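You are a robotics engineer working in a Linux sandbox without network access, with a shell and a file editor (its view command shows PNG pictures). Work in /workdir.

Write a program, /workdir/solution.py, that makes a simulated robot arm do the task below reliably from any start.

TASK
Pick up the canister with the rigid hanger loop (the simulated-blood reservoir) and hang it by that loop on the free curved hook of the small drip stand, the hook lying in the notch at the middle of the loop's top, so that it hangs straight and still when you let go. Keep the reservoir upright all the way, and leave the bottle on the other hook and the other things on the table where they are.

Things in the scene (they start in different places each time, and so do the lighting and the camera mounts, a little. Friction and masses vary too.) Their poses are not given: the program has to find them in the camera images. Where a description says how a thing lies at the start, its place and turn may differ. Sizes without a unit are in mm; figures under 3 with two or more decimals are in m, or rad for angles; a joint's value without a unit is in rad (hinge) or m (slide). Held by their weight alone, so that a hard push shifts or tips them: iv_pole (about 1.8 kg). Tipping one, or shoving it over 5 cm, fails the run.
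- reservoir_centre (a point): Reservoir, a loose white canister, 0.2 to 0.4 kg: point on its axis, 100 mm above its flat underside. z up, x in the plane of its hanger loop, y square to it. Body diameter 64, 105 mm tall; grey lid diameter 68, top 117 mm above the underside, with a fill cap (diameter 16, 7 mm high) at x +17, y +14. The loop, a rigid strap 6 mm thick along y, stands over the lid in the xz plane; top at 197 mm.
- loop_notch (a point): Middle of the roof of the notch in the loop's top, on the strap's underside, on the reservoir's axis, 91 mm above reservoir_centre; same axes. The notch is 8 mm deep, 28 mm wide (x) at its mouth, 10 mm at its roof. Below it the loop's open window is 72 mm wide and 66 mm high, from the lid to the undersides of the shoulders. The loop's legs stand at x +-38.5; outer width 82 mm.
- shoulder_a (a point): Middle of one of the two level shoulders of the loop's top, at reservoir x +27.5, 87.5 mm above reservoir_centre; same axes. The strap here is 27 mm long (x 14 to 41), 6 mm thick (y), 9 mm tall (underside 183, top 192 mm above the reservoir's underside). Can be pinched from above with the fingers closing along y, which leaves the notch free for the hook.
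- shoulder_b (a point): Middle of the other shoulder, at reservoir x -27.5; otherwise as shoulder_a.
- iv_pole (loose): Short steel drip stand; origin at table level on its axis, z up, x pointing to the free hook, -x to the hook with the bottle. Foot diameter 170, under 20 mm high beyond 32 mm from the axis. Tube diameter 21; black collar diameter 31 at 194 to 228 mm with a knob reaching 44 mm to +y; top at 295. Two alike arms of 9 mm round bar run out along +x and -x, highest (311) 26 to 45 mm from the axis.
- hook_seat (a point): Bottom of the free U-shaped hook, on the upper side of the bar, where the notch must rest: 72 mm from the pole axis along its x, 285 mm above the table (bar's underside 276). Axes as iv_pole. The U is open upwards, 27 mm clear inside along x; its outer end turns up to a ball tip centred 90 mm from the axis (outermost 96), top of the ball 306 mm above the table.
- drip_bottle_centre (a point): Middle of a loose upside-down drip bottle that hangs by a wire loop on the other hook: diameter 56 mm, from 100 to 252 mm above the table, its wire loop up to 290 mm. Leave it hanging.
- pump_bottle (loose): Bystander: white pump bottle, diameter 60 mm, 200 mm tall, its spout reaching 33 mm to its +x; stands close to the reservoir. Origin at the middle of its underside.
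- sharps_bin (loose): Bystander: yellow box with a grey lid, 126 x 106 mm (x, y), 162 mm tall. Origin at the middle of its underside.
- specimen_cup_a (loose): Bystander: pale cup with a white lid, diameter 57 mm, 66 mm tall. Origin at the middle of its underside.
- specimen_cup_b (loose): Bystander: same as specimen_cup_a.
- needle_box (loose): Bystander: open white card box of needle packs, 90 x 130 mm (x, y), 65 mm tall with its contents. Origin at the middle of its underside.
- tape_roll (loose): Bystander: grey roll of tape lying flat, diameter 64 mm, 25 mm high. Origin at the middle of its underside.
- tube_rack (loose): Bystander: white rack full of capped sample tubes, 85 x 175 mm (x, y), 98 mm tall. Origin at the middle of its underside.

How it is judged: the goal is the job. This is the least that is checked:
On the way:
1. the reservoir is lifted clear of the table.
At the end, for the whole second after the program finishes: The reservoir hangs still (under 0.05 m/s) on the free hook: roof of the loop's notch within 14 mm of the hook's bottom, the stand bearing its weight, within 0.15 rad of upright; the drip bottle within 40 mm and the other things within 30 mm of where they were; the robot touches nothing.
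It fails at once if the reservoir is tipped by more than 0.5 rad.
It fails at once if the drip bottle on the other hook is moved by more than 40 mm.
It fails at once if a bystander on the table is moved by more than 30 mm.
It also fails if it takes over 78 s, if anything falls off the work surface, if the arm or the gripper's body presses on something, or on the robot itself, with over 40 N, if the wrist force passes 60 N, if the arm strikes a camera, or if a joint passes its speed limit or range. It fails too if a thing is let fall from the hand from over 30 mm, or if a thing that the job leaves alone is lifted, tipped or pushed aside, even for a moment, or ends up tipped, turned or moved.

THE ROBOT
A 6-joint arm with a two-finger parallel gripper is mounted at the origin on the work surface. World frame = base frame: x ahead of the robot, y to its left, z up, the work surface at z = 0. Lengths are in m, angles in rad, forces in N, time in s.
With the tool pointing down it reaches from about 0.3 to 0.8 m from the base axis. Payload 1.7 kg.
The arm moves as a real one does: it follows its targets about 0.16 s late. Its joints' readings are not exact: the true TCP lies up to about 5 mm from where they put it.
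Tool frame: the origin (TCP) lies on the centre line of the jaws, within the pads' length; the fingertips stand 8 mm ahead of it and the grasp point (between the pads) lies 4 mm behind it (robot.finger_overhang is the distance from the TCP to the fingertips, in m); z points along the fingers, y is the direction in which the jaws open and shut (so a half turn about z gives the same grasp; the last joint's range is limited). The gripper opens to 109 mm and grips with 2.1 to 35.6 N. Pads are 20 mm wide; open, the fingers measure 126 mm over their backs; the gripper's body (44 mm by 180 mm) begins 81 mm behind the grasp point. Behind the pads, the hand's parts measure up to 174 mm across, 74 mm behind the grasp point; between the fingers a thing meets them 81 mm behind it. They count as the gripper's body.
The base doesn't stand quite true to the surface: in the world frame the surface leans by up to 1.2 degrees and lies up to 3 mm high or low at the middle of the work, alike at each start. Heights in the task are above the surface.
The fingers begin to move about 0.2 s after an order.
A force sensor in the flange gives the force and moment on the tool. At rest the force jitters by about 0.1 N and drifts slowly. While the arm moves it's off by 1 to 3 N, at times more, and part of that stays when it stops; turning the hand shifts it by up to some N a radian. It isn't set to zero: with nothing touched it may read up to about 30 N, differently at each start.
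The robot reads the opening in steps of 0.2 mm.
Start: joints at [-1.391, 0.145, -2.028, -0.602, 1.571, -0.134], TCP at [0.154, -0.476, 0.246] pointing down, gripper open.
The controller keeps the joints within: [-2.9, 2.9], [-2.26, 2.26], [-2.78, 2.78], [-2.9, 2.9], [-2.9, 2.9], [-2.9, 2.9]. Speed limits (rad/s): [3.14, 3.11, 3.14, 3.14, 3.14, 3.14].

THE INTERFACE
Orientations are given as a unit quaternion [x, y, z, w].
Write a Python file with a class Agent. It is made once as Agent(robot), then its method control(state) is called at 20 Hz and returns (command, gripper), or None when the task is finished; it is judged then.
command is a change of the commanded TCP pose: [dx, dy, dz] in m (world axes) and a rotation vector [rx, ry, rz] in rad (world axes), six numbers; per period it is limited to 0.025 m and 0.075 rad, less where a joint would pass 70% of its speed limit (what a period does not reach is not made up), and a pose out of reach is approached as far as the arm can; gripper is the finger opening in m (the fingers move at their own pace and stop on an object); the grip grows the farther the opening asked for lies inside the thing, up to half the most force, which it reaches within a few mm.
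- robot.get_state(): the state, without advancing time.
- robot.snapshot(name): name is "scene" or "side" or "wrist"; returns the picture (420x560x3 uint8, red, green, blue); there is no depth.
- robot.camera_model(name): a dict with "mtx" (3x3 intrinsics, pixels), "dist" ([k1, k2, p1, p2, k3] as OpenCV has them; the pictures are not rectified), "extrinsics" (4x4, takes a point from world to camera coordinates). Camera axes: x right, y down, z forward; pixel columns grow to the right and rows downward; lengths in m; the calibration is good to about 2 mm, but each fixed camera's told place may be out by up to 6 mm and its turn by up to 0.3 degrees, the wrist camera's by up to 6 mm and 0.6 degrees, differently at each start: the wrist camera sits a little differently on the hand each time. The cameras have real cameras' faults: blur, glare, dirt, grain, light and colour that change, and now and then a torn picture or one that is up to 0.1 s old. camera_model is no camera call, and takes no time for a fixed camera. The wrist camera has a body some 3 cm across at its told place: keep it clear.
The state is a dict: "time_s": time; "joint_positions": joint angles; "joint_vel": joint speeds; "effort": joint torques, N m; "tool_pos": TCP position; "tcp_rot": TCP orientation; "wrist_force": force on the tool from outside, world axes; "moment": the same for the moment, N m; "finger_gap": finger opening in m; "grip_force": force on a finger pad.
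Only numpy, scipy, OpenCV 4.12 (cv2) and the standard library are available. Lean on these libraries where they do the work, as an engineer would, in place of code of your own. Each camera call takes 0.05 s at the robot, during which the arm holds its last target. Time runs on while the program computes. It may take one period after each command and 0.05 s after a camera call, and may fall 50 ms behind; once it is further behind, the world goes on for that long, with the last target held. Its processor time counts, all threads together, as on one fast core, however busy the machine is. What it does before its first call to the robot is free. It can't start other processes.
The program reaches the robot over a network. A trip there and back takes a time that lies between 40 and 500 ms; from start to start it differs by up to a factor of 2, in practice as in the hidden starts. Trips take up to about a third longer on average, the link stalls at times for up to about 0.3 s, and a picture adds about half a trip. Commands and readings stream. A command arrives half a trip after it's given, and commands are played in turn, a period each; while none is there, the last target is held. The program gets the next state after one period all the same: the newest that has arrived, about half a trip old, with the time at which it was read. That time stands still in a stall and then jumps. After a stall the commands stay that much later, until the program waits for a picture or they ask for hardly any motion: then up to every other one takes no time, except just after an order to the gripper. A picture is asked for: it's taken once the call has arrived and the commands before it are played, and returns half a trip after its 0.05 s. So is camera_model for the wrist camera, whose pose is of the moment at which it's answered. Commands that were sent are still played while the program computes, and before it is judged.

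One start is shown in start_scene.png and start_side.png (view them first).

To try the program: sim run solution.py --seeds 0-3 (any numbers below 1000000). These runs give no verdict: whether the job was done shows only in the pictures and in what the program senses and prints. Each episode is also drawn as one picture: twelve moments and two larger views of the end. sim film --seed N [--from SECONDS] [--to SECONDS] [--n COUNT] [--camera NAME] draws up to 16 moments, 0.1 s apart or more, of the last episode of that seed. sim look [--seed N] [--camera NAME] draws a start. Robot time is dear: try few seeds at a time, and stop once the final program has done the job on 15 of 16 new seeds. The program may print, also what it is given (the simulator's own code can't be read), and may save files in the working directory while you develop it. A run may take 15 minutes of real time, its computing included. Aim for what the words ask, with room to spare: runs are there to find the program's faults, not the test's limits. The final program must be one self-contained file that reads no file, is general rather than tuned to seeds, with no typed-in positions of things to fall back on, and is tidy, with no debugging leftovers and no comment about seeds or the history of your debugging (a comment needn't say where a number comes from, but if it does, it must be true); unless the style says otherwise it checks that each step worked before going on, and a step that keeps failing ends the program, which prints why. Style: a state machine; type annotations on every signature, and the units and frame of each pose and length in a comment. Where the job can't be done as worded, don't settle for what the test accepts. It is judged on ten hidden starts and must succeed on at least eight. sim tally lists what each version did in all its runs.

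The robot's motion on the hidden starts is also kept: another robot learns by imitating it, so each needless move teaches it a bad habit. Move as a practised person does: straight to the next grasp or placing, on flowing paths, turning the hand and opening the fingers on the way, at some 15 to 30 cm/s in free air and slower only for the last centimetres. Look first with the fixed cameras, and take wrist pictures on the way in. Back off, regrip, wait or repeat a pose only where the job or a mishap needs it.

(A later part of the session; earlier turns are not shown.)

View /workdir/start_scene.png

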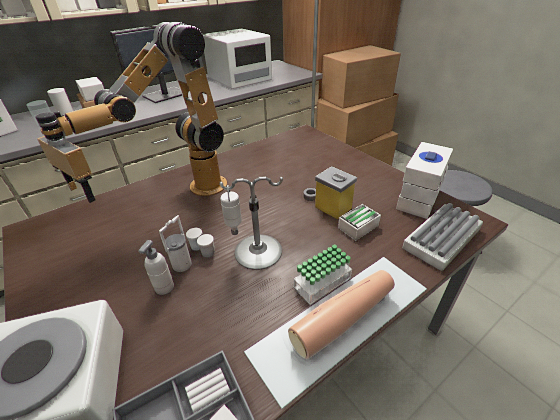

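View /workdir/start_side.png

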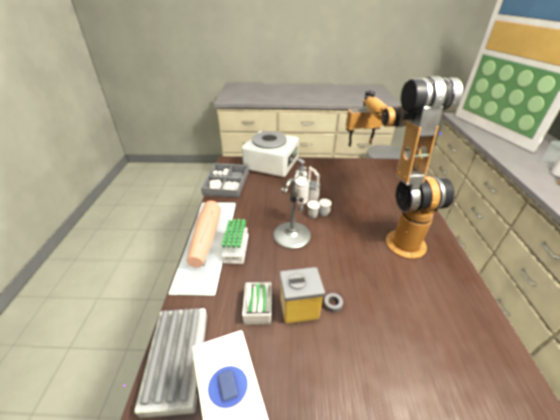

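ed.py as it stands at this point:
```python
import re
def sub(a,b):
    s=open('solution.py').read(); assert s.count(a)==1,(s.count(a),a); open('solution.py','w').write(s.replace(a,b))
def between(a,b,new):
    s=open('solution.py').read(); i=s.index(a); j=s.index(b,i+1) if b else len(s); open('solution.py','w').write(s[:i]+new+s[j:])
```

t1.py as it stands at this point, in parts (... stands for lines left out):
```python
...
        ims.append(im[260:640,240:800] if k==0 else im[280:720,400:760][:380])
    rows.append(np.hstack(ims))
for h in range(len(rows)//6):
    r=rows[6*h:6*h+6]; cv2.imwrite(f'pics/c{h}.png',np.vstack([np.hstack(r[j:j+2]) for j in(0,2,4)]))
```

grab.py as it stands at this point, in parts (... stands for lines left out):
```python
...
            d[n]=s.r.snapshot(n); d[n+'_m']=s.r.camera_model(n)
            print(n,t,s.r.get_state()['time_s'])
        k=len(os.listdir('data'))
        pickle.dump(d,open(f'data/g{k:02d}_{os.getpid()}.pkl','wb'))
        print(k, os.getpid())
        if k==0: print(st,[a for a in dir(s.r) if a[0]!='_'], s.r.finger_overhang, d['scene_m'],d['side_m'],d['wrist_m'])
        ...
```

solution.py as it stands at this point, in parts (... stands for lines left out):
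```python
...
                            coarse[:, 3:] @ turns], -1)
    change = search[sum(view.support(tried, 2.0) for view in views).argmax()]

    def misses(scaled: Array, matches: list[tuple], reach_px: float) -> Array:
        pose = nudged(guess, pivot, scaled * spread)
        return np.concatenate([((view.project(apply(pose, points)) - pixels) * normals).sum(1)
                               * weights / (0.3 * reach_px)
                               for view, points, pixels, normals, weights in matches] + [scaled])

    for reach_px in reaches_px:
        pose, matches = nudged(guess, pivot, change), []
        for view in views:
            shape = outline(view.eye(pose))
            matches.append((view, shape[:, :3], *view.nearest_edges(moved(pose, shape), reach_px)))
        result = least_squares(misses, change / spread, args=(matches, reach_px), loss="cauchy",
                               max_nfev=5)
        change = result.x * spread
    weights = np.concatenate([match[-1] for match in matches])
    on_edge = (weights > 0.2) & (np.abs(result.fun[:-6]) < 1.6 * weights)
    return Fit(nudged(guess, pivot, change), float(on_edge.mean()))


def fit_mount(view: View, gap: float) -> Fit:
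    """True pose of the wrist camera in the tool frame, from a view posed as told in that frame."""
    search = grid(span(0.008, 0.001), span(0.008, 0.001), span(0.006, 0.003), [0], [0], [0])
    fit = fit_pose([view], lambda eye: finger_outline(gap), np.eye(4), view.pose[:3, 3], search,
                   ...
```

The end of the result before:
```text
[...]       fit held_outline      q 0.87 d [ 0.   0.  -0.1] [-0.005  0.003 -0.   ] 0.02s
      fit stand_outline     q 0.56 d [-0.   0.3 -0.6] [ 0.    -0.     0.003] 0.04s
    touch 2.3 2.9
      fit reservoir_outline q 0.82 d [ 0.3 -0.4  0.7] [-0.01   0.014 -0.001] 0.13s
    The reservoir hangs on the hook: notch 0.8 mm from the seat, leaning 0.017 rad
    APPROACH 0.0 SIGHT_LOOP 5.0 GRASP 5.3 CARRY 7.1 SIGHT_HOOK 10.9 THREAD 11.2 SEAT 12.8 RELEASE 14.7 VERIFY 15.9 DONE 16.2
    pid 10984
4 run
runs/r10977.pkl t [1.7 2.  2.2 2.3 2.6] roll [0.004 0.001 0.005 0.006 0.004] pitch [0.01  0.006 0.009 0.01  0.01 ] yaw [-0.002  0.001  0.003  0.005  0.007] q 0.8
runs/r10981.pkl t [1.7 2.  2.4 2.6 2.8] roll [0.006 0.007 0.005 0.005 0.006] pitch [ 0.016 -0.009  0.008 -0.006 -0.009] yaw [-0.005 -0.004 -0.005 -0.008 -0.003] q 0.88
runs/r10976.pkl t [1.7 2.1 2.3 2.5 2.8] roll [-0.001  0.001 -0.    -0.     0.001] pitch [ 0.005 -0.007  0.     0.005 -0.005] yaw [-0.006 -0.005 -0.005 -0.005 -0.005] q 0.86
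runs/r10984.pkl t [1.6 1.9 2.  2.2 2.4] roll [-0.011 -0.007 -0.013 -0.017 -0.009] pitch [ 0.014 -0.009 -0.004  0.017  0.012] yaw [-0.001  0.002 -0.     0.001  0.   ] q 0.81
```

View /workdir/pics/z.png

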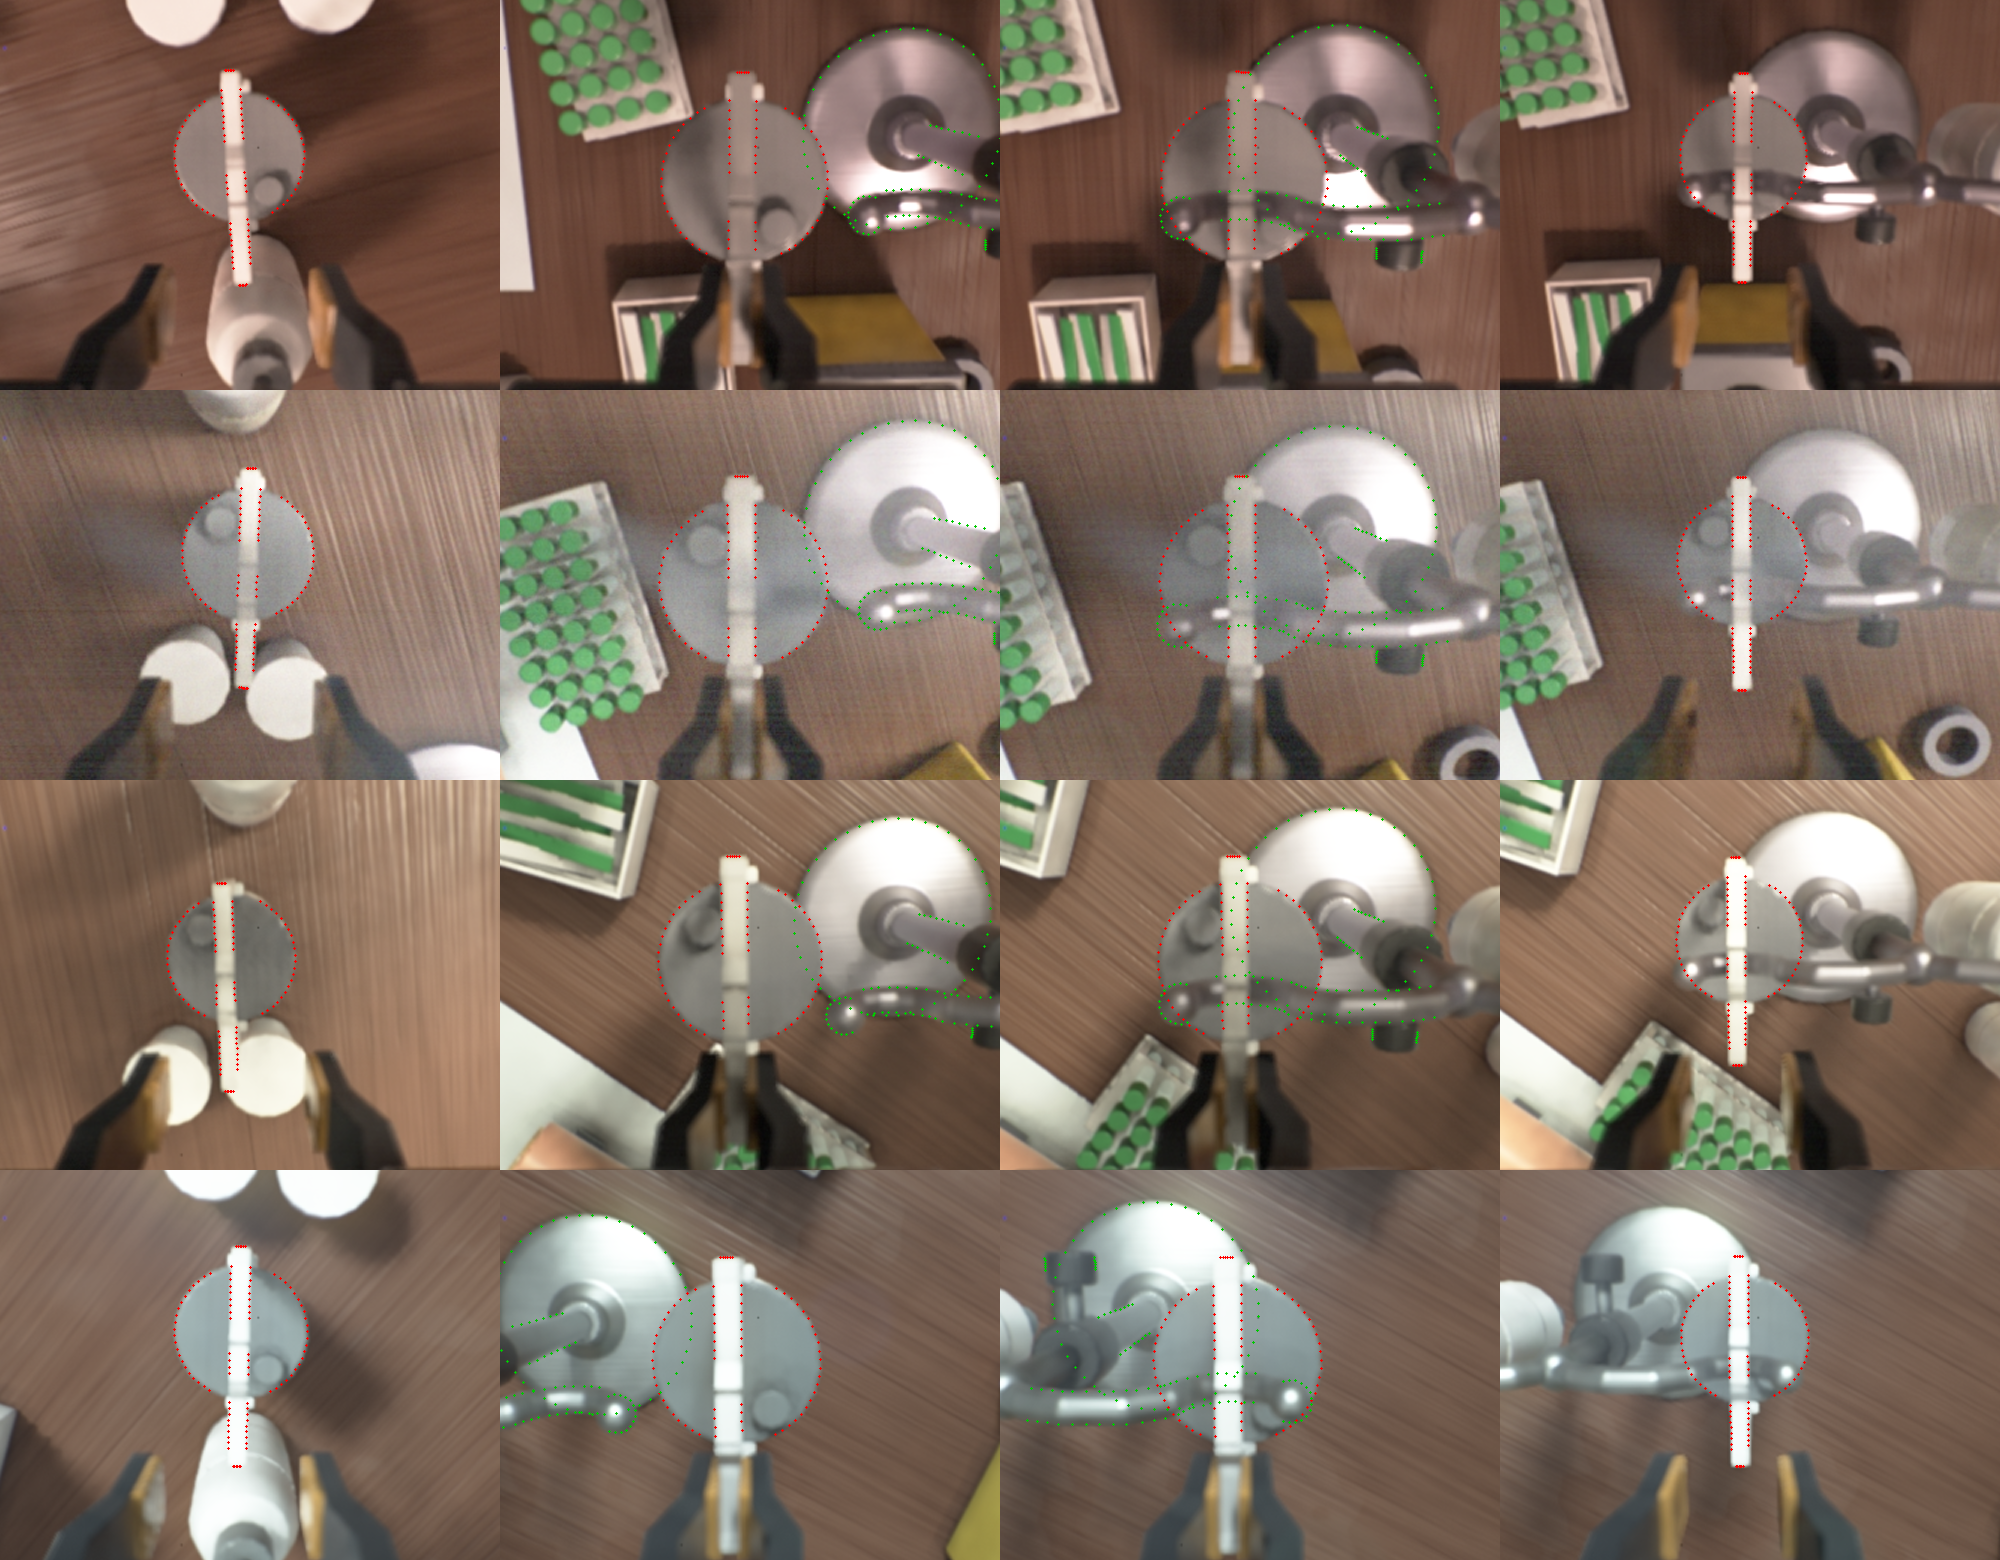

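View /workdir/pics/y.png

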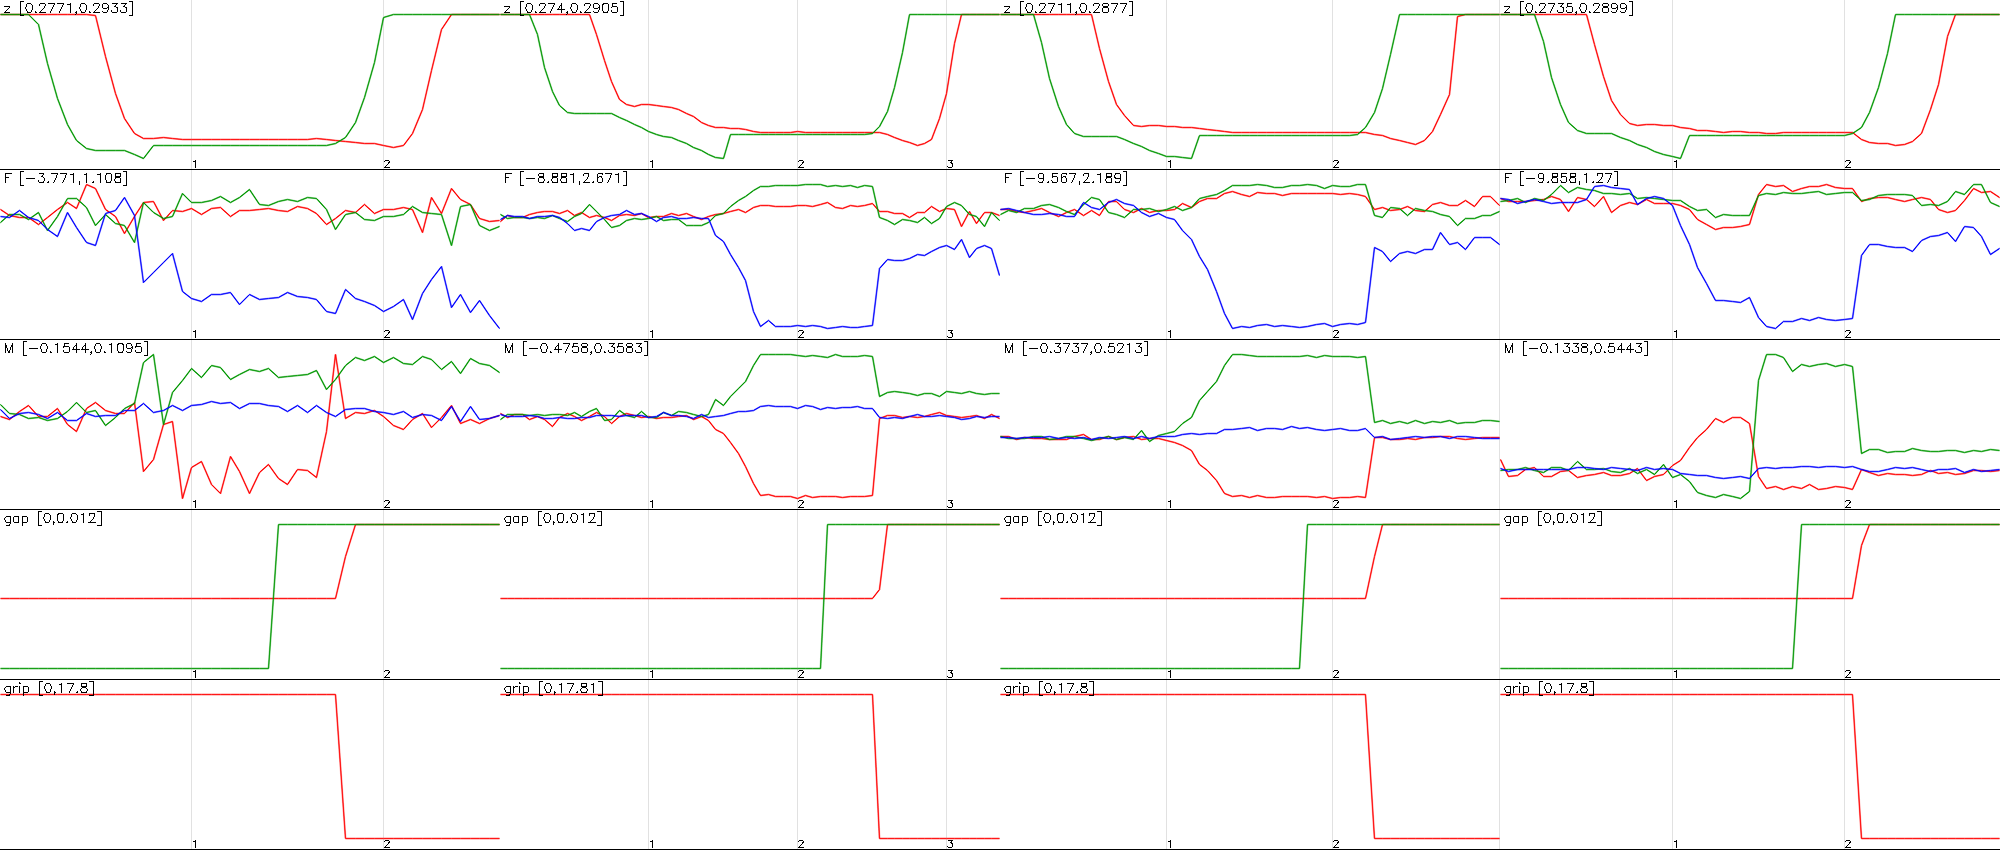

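```bash
cd /workdir; python3 - <<'E'
from ed import *
between("    def misses(","def fit_mount",'''    def misses(scaled: Array, matches: list[tuple], reach_px: float) -> Array:
        """Distances to the edges, with far ones discounted, and the change from the guess."""
        pose = nudged(guess, pivot, scaled * spread)
        off = np.concatenate([((view.project(apply(pose, points)) - pixels) * normals).sum(1)
                              * weights / (0.3 * reach_px)
                              for view, points, pixels, normals, weights in matches])
        return np.r_[np.sign(off) * np.sqrt(np.log1p(off ** 2)), scaled]

    for reach_px in reaches_px:
        pose, matches = nudged(guess, pivot, change), []
        for view in views:
            shape = outline(view.eye(pose))
            matches.append((view, shape[:, :3], *view.nearest_edges(moved(pose, shape), reach_px)))
        result = least_squares(misses, change / spread, args=(matches, reach_px), max_nfev=6)
        change = result.x * spread
    weights = np.concatenate([match[-1] for match in matches])
    on_edge = (weights > 0.2) & (np.expm1(result.fun[:-6] ** 2) < (1.6 * weights) ** 2)
    return Fit(nudged(guess, pivot, change), float(on_edge.mean()))


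''')
E
sed -i "s/^            print(n,t.*//; s/; d\[n+'_m'\]/; d[n+'_m']/; s#data/g{k:02d}#data/h{k:02d}#" grab.py; sim run grab.py --seeds 100-135 | grep -c ran
cat > t4.py <<'E'
import pickle,glob,time,sys,solution as S
from solution import *
np.set_printoptions(precision=2,suppress=True,linewidth=200)
def load():
    for f in sorted(glob.glob('data/[gh]*.pkl')): yield f,pickle.load(open(f,'rb'))
ims=[]
for i,(f,d) in enumerate(load()):
    V=[View(d[n],d[n+'_m'],np.linalg.inv(d[n+'_m']['extrinsics']@TABLE)) for n in('scene','side')]
    st=find_stand(V); C=find_reservoirs(V,st); b=find_bin(V); p=find_pump(V,C[0])
    a=Agent(None); a.reading=d['state']; told=np.linalg.inv(d['wrist_m']['extrinsics']@TABLE@a.tool()); m=fit_mount(View(d['wrist'],d['wrist_m'],told),.1088)
    print(i,'mount %.2f'%m.quality,(m.pose-told)[:3,3]*1000,'stand',st[:2,3],'%d'%np.degrees(heading(st)),'can',C[0][:2,3],'pump',apply(np.linalg.inv(C[0]),np.r_[p,0])[:2]*1000,'pump/stand',apply(np.linalg.inv(st),np.r_[p,0])[:2],'bin/stand',(np.linalg.inv(st)@b)[:2,3])
    v=V[0]; s=cv2.resize(v.image[130:330,110:430,::-1],None,fx=1.5,fy=1.5); s=(s*110/s.mean()).clip(0,255).astype(np.uint8)
    for o in [moved(b,BIN_LID),moved(st,BOTH_ARMS[:len(BOTH_ARMS)//2]),moved(C[0],LOOP),moved(standing(p,-.6),PUMP_BOTTLE)]:
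        for u in v.project(o[:,:3]): cv2.circle(s,tuple(((u-(110,130))*1.5+.75).astype(int).tolist()),1,(0,0,255),-1)
    cv2.putText(s,str(i),(3,20),0,.7,(0,255,255),2); ims.append(s)
for h in (0,1): cv2.imwrite(f'pics/c{h}.png',np.vstack([np.hstack(ims[i:i+4]) for i in range(24*h,24*h+24,4)]))
E
OPENBLAS_NUM_THREADS=1 python3 t4.py
```

View /workdir/pics/c0.png

View /workdir/pics/c1.png

```text
36
0 mount 0.91 [1.71 2.29 0.58] stand [0.6  0.07] 84 can [0.53 0.36] pump [-98.62   5.81] pump/stand [0.18 0.13] bin/stand [-0.38  0.09]
1 mount 0.93 [-1.12 -1.81  2.21] stand [0.44 0.04] 59 can [0.39 0.37] pump [-95.67  18.29] pump/stand [0.33 0.28] bin/stand [-0.28 -0.24]
2 mount 0.87 [ 2.94 -3.68  1.7 ] stand [ 0.47 -0.02] -40 can [ 0.41 -0.25] pump [-103.94   -3.63] pump/stand [ 0.18 -0.29] bin/stand [-0.24  0.35]
3 mount 0.91 [ 3.74 -2.43 -1.47] stand [0.41 0.14] 19 can [ 0.44 -0.26] pump [-93.47   6.86] pump/stand [-0.2  -0.41] bin/stand [0.15 0.16]
4 mount 0.92 [-1.91 -1.48 -4.8 ] stand [ 0.52 -0.04] -52 can [0.52 0.26] pump [-97.15   5.88] pump/stand [-0.17  0.11] bin/stand [ 0.22 -0.19]
5 mount 0.94 [-4.33 -2.86 -2.04] stand [0.46 0.14] 0 can [ 0.59 -0.23] pump [-95.59 -14.93] pump/stand [ 0.03 -0.36] bin/stand [0.06 0.2 ]
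6 mount 0.93 [-0.8   0.48  1.01] stand [0.5  0.06] -59 can [0.56 0.37] pump [-96.33   0.62] pump/stand [-0.33  0.19] bin/stand [ 0.38 -0.19]
7 mount 0.84 [-0.38 -3.    3.85] stand [0.46 0.05] -15 can [ 0.53 -0.23] pump [ 90.93 -31.31] pump/stand [ 0.19 -0.16] bin/stand [-0.04  0.28]
8 mount 0.90 [0.84 0.95 0.62] stand [ 0.59 -0.09] 28 can [0.4  0.24] pump [113.12  -1.97] pump/stand [-0.05  0.49] bin/stand [-0.17 -0.18]
9 mount 0.91 [ 0.55 -3.77  1.97] stand [0.58 0.  ] -24 can [0.51 0.26] pump [-97.64  -1.69] pump/stand [-0.25  0.26] bin/stand [ 0.04 -0.35]
10 mount 0.91 [ 3.17  1.84 -2.86] stand [0.52 0.02] -72 can [0.5  0.36] pump [100.01  -7.87] pump/stand [-0.34  0.18] bin/stand [ 0.3  -0.11]
11 mount 0.88 [ 4.55 -2.18 -1.94] stand [0.48 0.04] -92 can [0.44 0.26] pump [-101.39  -15.25] pump/stand [-0.18 -0.14] bin/stand [0.37 0.02]
12 mount 0.96 [ 3.75 -0.87  0.88] stand [ 0.57 -0.07] -80 can [ 0.48 -0.39] pump [64.16 33.63] pump/stand [ 0.23 -0.13] bin/stand [-0.41  0.04]
13 mount 0.91 [ 1.87 -3.78 -0.68] stand [0.47 0.04] -31 can [0.52 0.28] pump [101.26  -1.61] pump/stand [-0.02  0.15] bin/stand [ 0.26 -0.32]
14 mount 0.92 [ 2.02 -1.33  1.61] stand [ 0.6  -0.04] -72 can [ 0.47 -0.35] pump [102.52   8.08] pump/stand [ 0.18 -0.16] bin/stand [-0.42  0.01]
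15 mount 0.95 [-2.55 -0.2  -5.25] stand [ 0.56 -0.01] -56 can [0.48 0.22] pump [73.27  8.48] pump/stand [-0.17  0.07] bin/stand [ 0.27 -0.18]
16 mount 0.89 [-1.35 -6.56  0.73] stand [ 0.55 -0.02] -8 can [0.59 0.21] pump [96.15  1.68] pump/stand [-0.05  0.16] bin/stand [-0.03 -0.33]
17 mount 0.86 [-0.7  -2.7   1.73] stand [ 0.52 -0.04] 4 can [ 0.6  -0.24] pump [92.28 33.17] pump/stand [ 0.15 -0.19] bin/stand [-0.01  0.35]
18 mount 0.91 [3.01 1.07 1.73] stand [ 0.54 -0.02] 40 can [ 0.47 -0.31] pump [-82.08 -60.91] pump/stand [-0.26 -0.28] bin/stand [0.22 0.28]
19 mount 0.90 [ 0.3  -3.01 -2.15] stand [ 0.57 -0.  ] 28 can [ 0.44 -0.37] pump [-100.1    14.84] pump/stand [-0.37 -0.33] bin/stand [0.08 0.36]
20 mount 0.96 [ 3.81 -0.58 -3.26] stand [ 0.52 -0.02] -43 can [ 0.59 -0.22] pump [104.77  20.38] pump/stand [ 0.1  -0.15] bin/stand [-0.29  0.26]
21 mount 0.91 [-1.23 -6.74  0.79] stand [0.56 0.02] 72 can [0.49 0.49] pump [111.34 -23.41] pump/stand [0.52 0.26] bin/stand [-0.31 -0.04]
22 mount 0.91 [ 3.76 -2.06  3.14] stand [ 0.48 -0.01] 19 can [ 0.45 -0.24] pump [-103.13   -4.43] pump/stand [-0.02 -0.15] bin/stand [0.14 0.33]
23 mount 0.92 [ 2.05 -1.81  0.67] stand [ 0.55 -0.12] -15 can [0.37 0.36] pump [99.03  1.1 ] pump/stand [-0.21  0.36] bin/stand [ 0.02 -0.19]
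24 mount 0.94 [ 1.75 -1.61 -3.52] stand [ 0.46 -0.04] 4 can [ 0.61 -0.25] pump [-95.03  -2.91] pump/stand [ 0.06 -0.18] bin/stand [0.04 0.34]
25 mount 0.91 [-5.34 -0.93  0.14] stand [0.57 0.08] 8 can [ 0.49 -0.35] pump [106.2    4.08] pump/stand [-0.09 -0.32] bin/stand [-0.01  0.28]
26 mount 0.93 [-0.82 -4.79  1.23] stand [0.51 0.01] -84 can [0.55 0.31] pump [101.86  11.71] pump/stand [-0.39  0.04] bin/stand [0.33 0.01]
27 mount 0.99 [-1.92 -1.51 -5.66] stand [ 0.46 -0.08] -43 can [0.58 0.36] pump [102.34  -6.16] pump/stand [-0.18  0.49] bin/stand [ 0.26 -0.1 ]
28 mount 0.97 [-4.28  1.93 -0.38] stand [0.55 0.05] 56 can [0.57 0.34] pump [-98.95   0.06] pump/stand [0.16 0.12] bin/stand [-0.29 -0.17]
29 mount 0.95 [-2.51 -1.18 -5.61] stand [ 0.5  -0.02] -56 can [0.4  0.33] pump [-101.29  -11.88] pump/stand [-0.28  0.04] bin/stand [ 0.28 -0.16]
30 mount 0.90 [ 4.58 -2.6   1.91] stand [ 0.56 -0.07] -68 can [ 0.39 -0.27] pump [-105.49    4.83] pump/stand [ 0.2  -0.31] bin/stand [-0.46  0.12]
31 mount 0.91 [-1.76  0.3  -2.35] stand [ 0.47 -0.07] -31 can [0.46 0.23] pump [102.75   9.96] pump/stand [-0.07  0.21] bin/stand [ 0.21 -0.21]
32 mount 0.90 [-0.32  1.43 -1.08] stand [0.59 0.07] 19 can [ 0.56 -0.27] pump [-95.27  17.3 ] pump/stand [-0.19 -0.23] bin/stand [0.09 0.25]
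33 mount 0.93 [-3.56 -4.57  1.85] stand [ 0.49 -0.02] 24 can [ 0.53 -0.16] pump [-78.06 -40.03] pump/stand [-0.11 -0.18] bin/stand [0.09 0.29]
34 mount 0.90 [ 1.51 -2.56 -3.69] stand [0.45 0.04] -48 can [0.53 0.26] pump [-101.36   13.2 ] pump/stand [-0.21  0.22] bin/stand [ 0.33 -0.23]
35 mount 0.92 [ 0.85 -0.43  2.24] stand [0.61 0.05] -64 can [0.45 0.4 ] pump [100.87   4.07] pump/stand [-0.3   0.06] bin/stand [ 0.33 -0.25]
36 mount 0.91 [ 4.05 -1.61 -1.27] stand [ 0.54 -0.  ] 56 can [0.52 0.28] pump [-96.45  15.29] pump/stand [0.13 0.2 ] bin/stand [-0.32 -0.2 ]
37 mount 0.85 [-0.85 -3.78  0.65] stand [0.44 0.07] -31 can [ 0.42 -0.41] pump [87.94  5.22] pump/stand [ 0.19 -0.34] bin/stand [-0.05  0.19]
38 mount 0.84 [ 1.45  1.48 -0.59] stand [0.5  0.01] 80 can [ 0.41 -0.28] pump [108.97  -6.77] pump/stand [-0.23 -0.05] bin/stand [0.31 0.02]
39 mount 0.92 [ 1.94 -0.36 -2.21] stand [ 0.51 -0.01] 48 can [ 0.59 -0.29] pump [-57.65  45.66] pump/stand [-0.17 -0.17] bin/stand [0.21 0.23]
40 mount 0.88 [-4.11 -4.36  0.24] stand [0.45 0.09] 4 can [0.63 0.24] pump [96.25 -3.98] pump/stand [0.27 0.2 ] bin/stand [ 0.09 -0.41]
41 mount 0.90 [ 1.5   0.54 -2.69] stand [ 0.46 -0.01] 36 can [0.47 0.23] pump [-99.3   -3.29] pump/stand [0.24 0.22] bin/stand [-0.17 -0.29]
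42 mount 0.91 [ 2.6  -6.11 -1.38] stand [ 0.48 -0.01] -28 can [ 0.48 -0.45] pump [-96.48  -7.18] pump/stand [ 0.2  -0.48] bin/stand [-0.1   0.35]
43 mount 0.86 [-2.09  0.62 -1.72] stand [ 0.54 -0.1 ] -64 can [ 0.47 -0.45] pump [-109.94   14.75] pump/stand [ 0.35 -0.31] bin/stand [-0.43  0.15]
44 mount 0.86 [-1.19 -4.41  1.6 ] stand [0.54 0.07] 56 can [0.45 0.35] pump [95.86 18.62] pump/stand [0.28 0.19] bin/stand [-0.34 -0.18]
45 mount 0.88 [-3.39 -1.91  1.9 ] stand [ 0.5  -0.09] -56 can [0.57 0.24] pump [-93.24  -9.48] pump/stand [-0.14  0.26] bin/stand [ 0.24 -0.15]
46 mount 0.97 [-3.4   2.67 -2.59] stand [ 0.55 -0.02] 28 can [0.39 0.25] pump [96.58 -4.12] pump/stand [0.06 0.37] bin/stand [-0.23 -0.23]
47 mount 0.81 [ 0.6  -0.05 -5.84] stand [0.6  0.11] 100 can [0.48 0.28] pump [-104.27   -2.78] pump/stand [0.26 0.02] bin/stand [-0.39  0.19]
```

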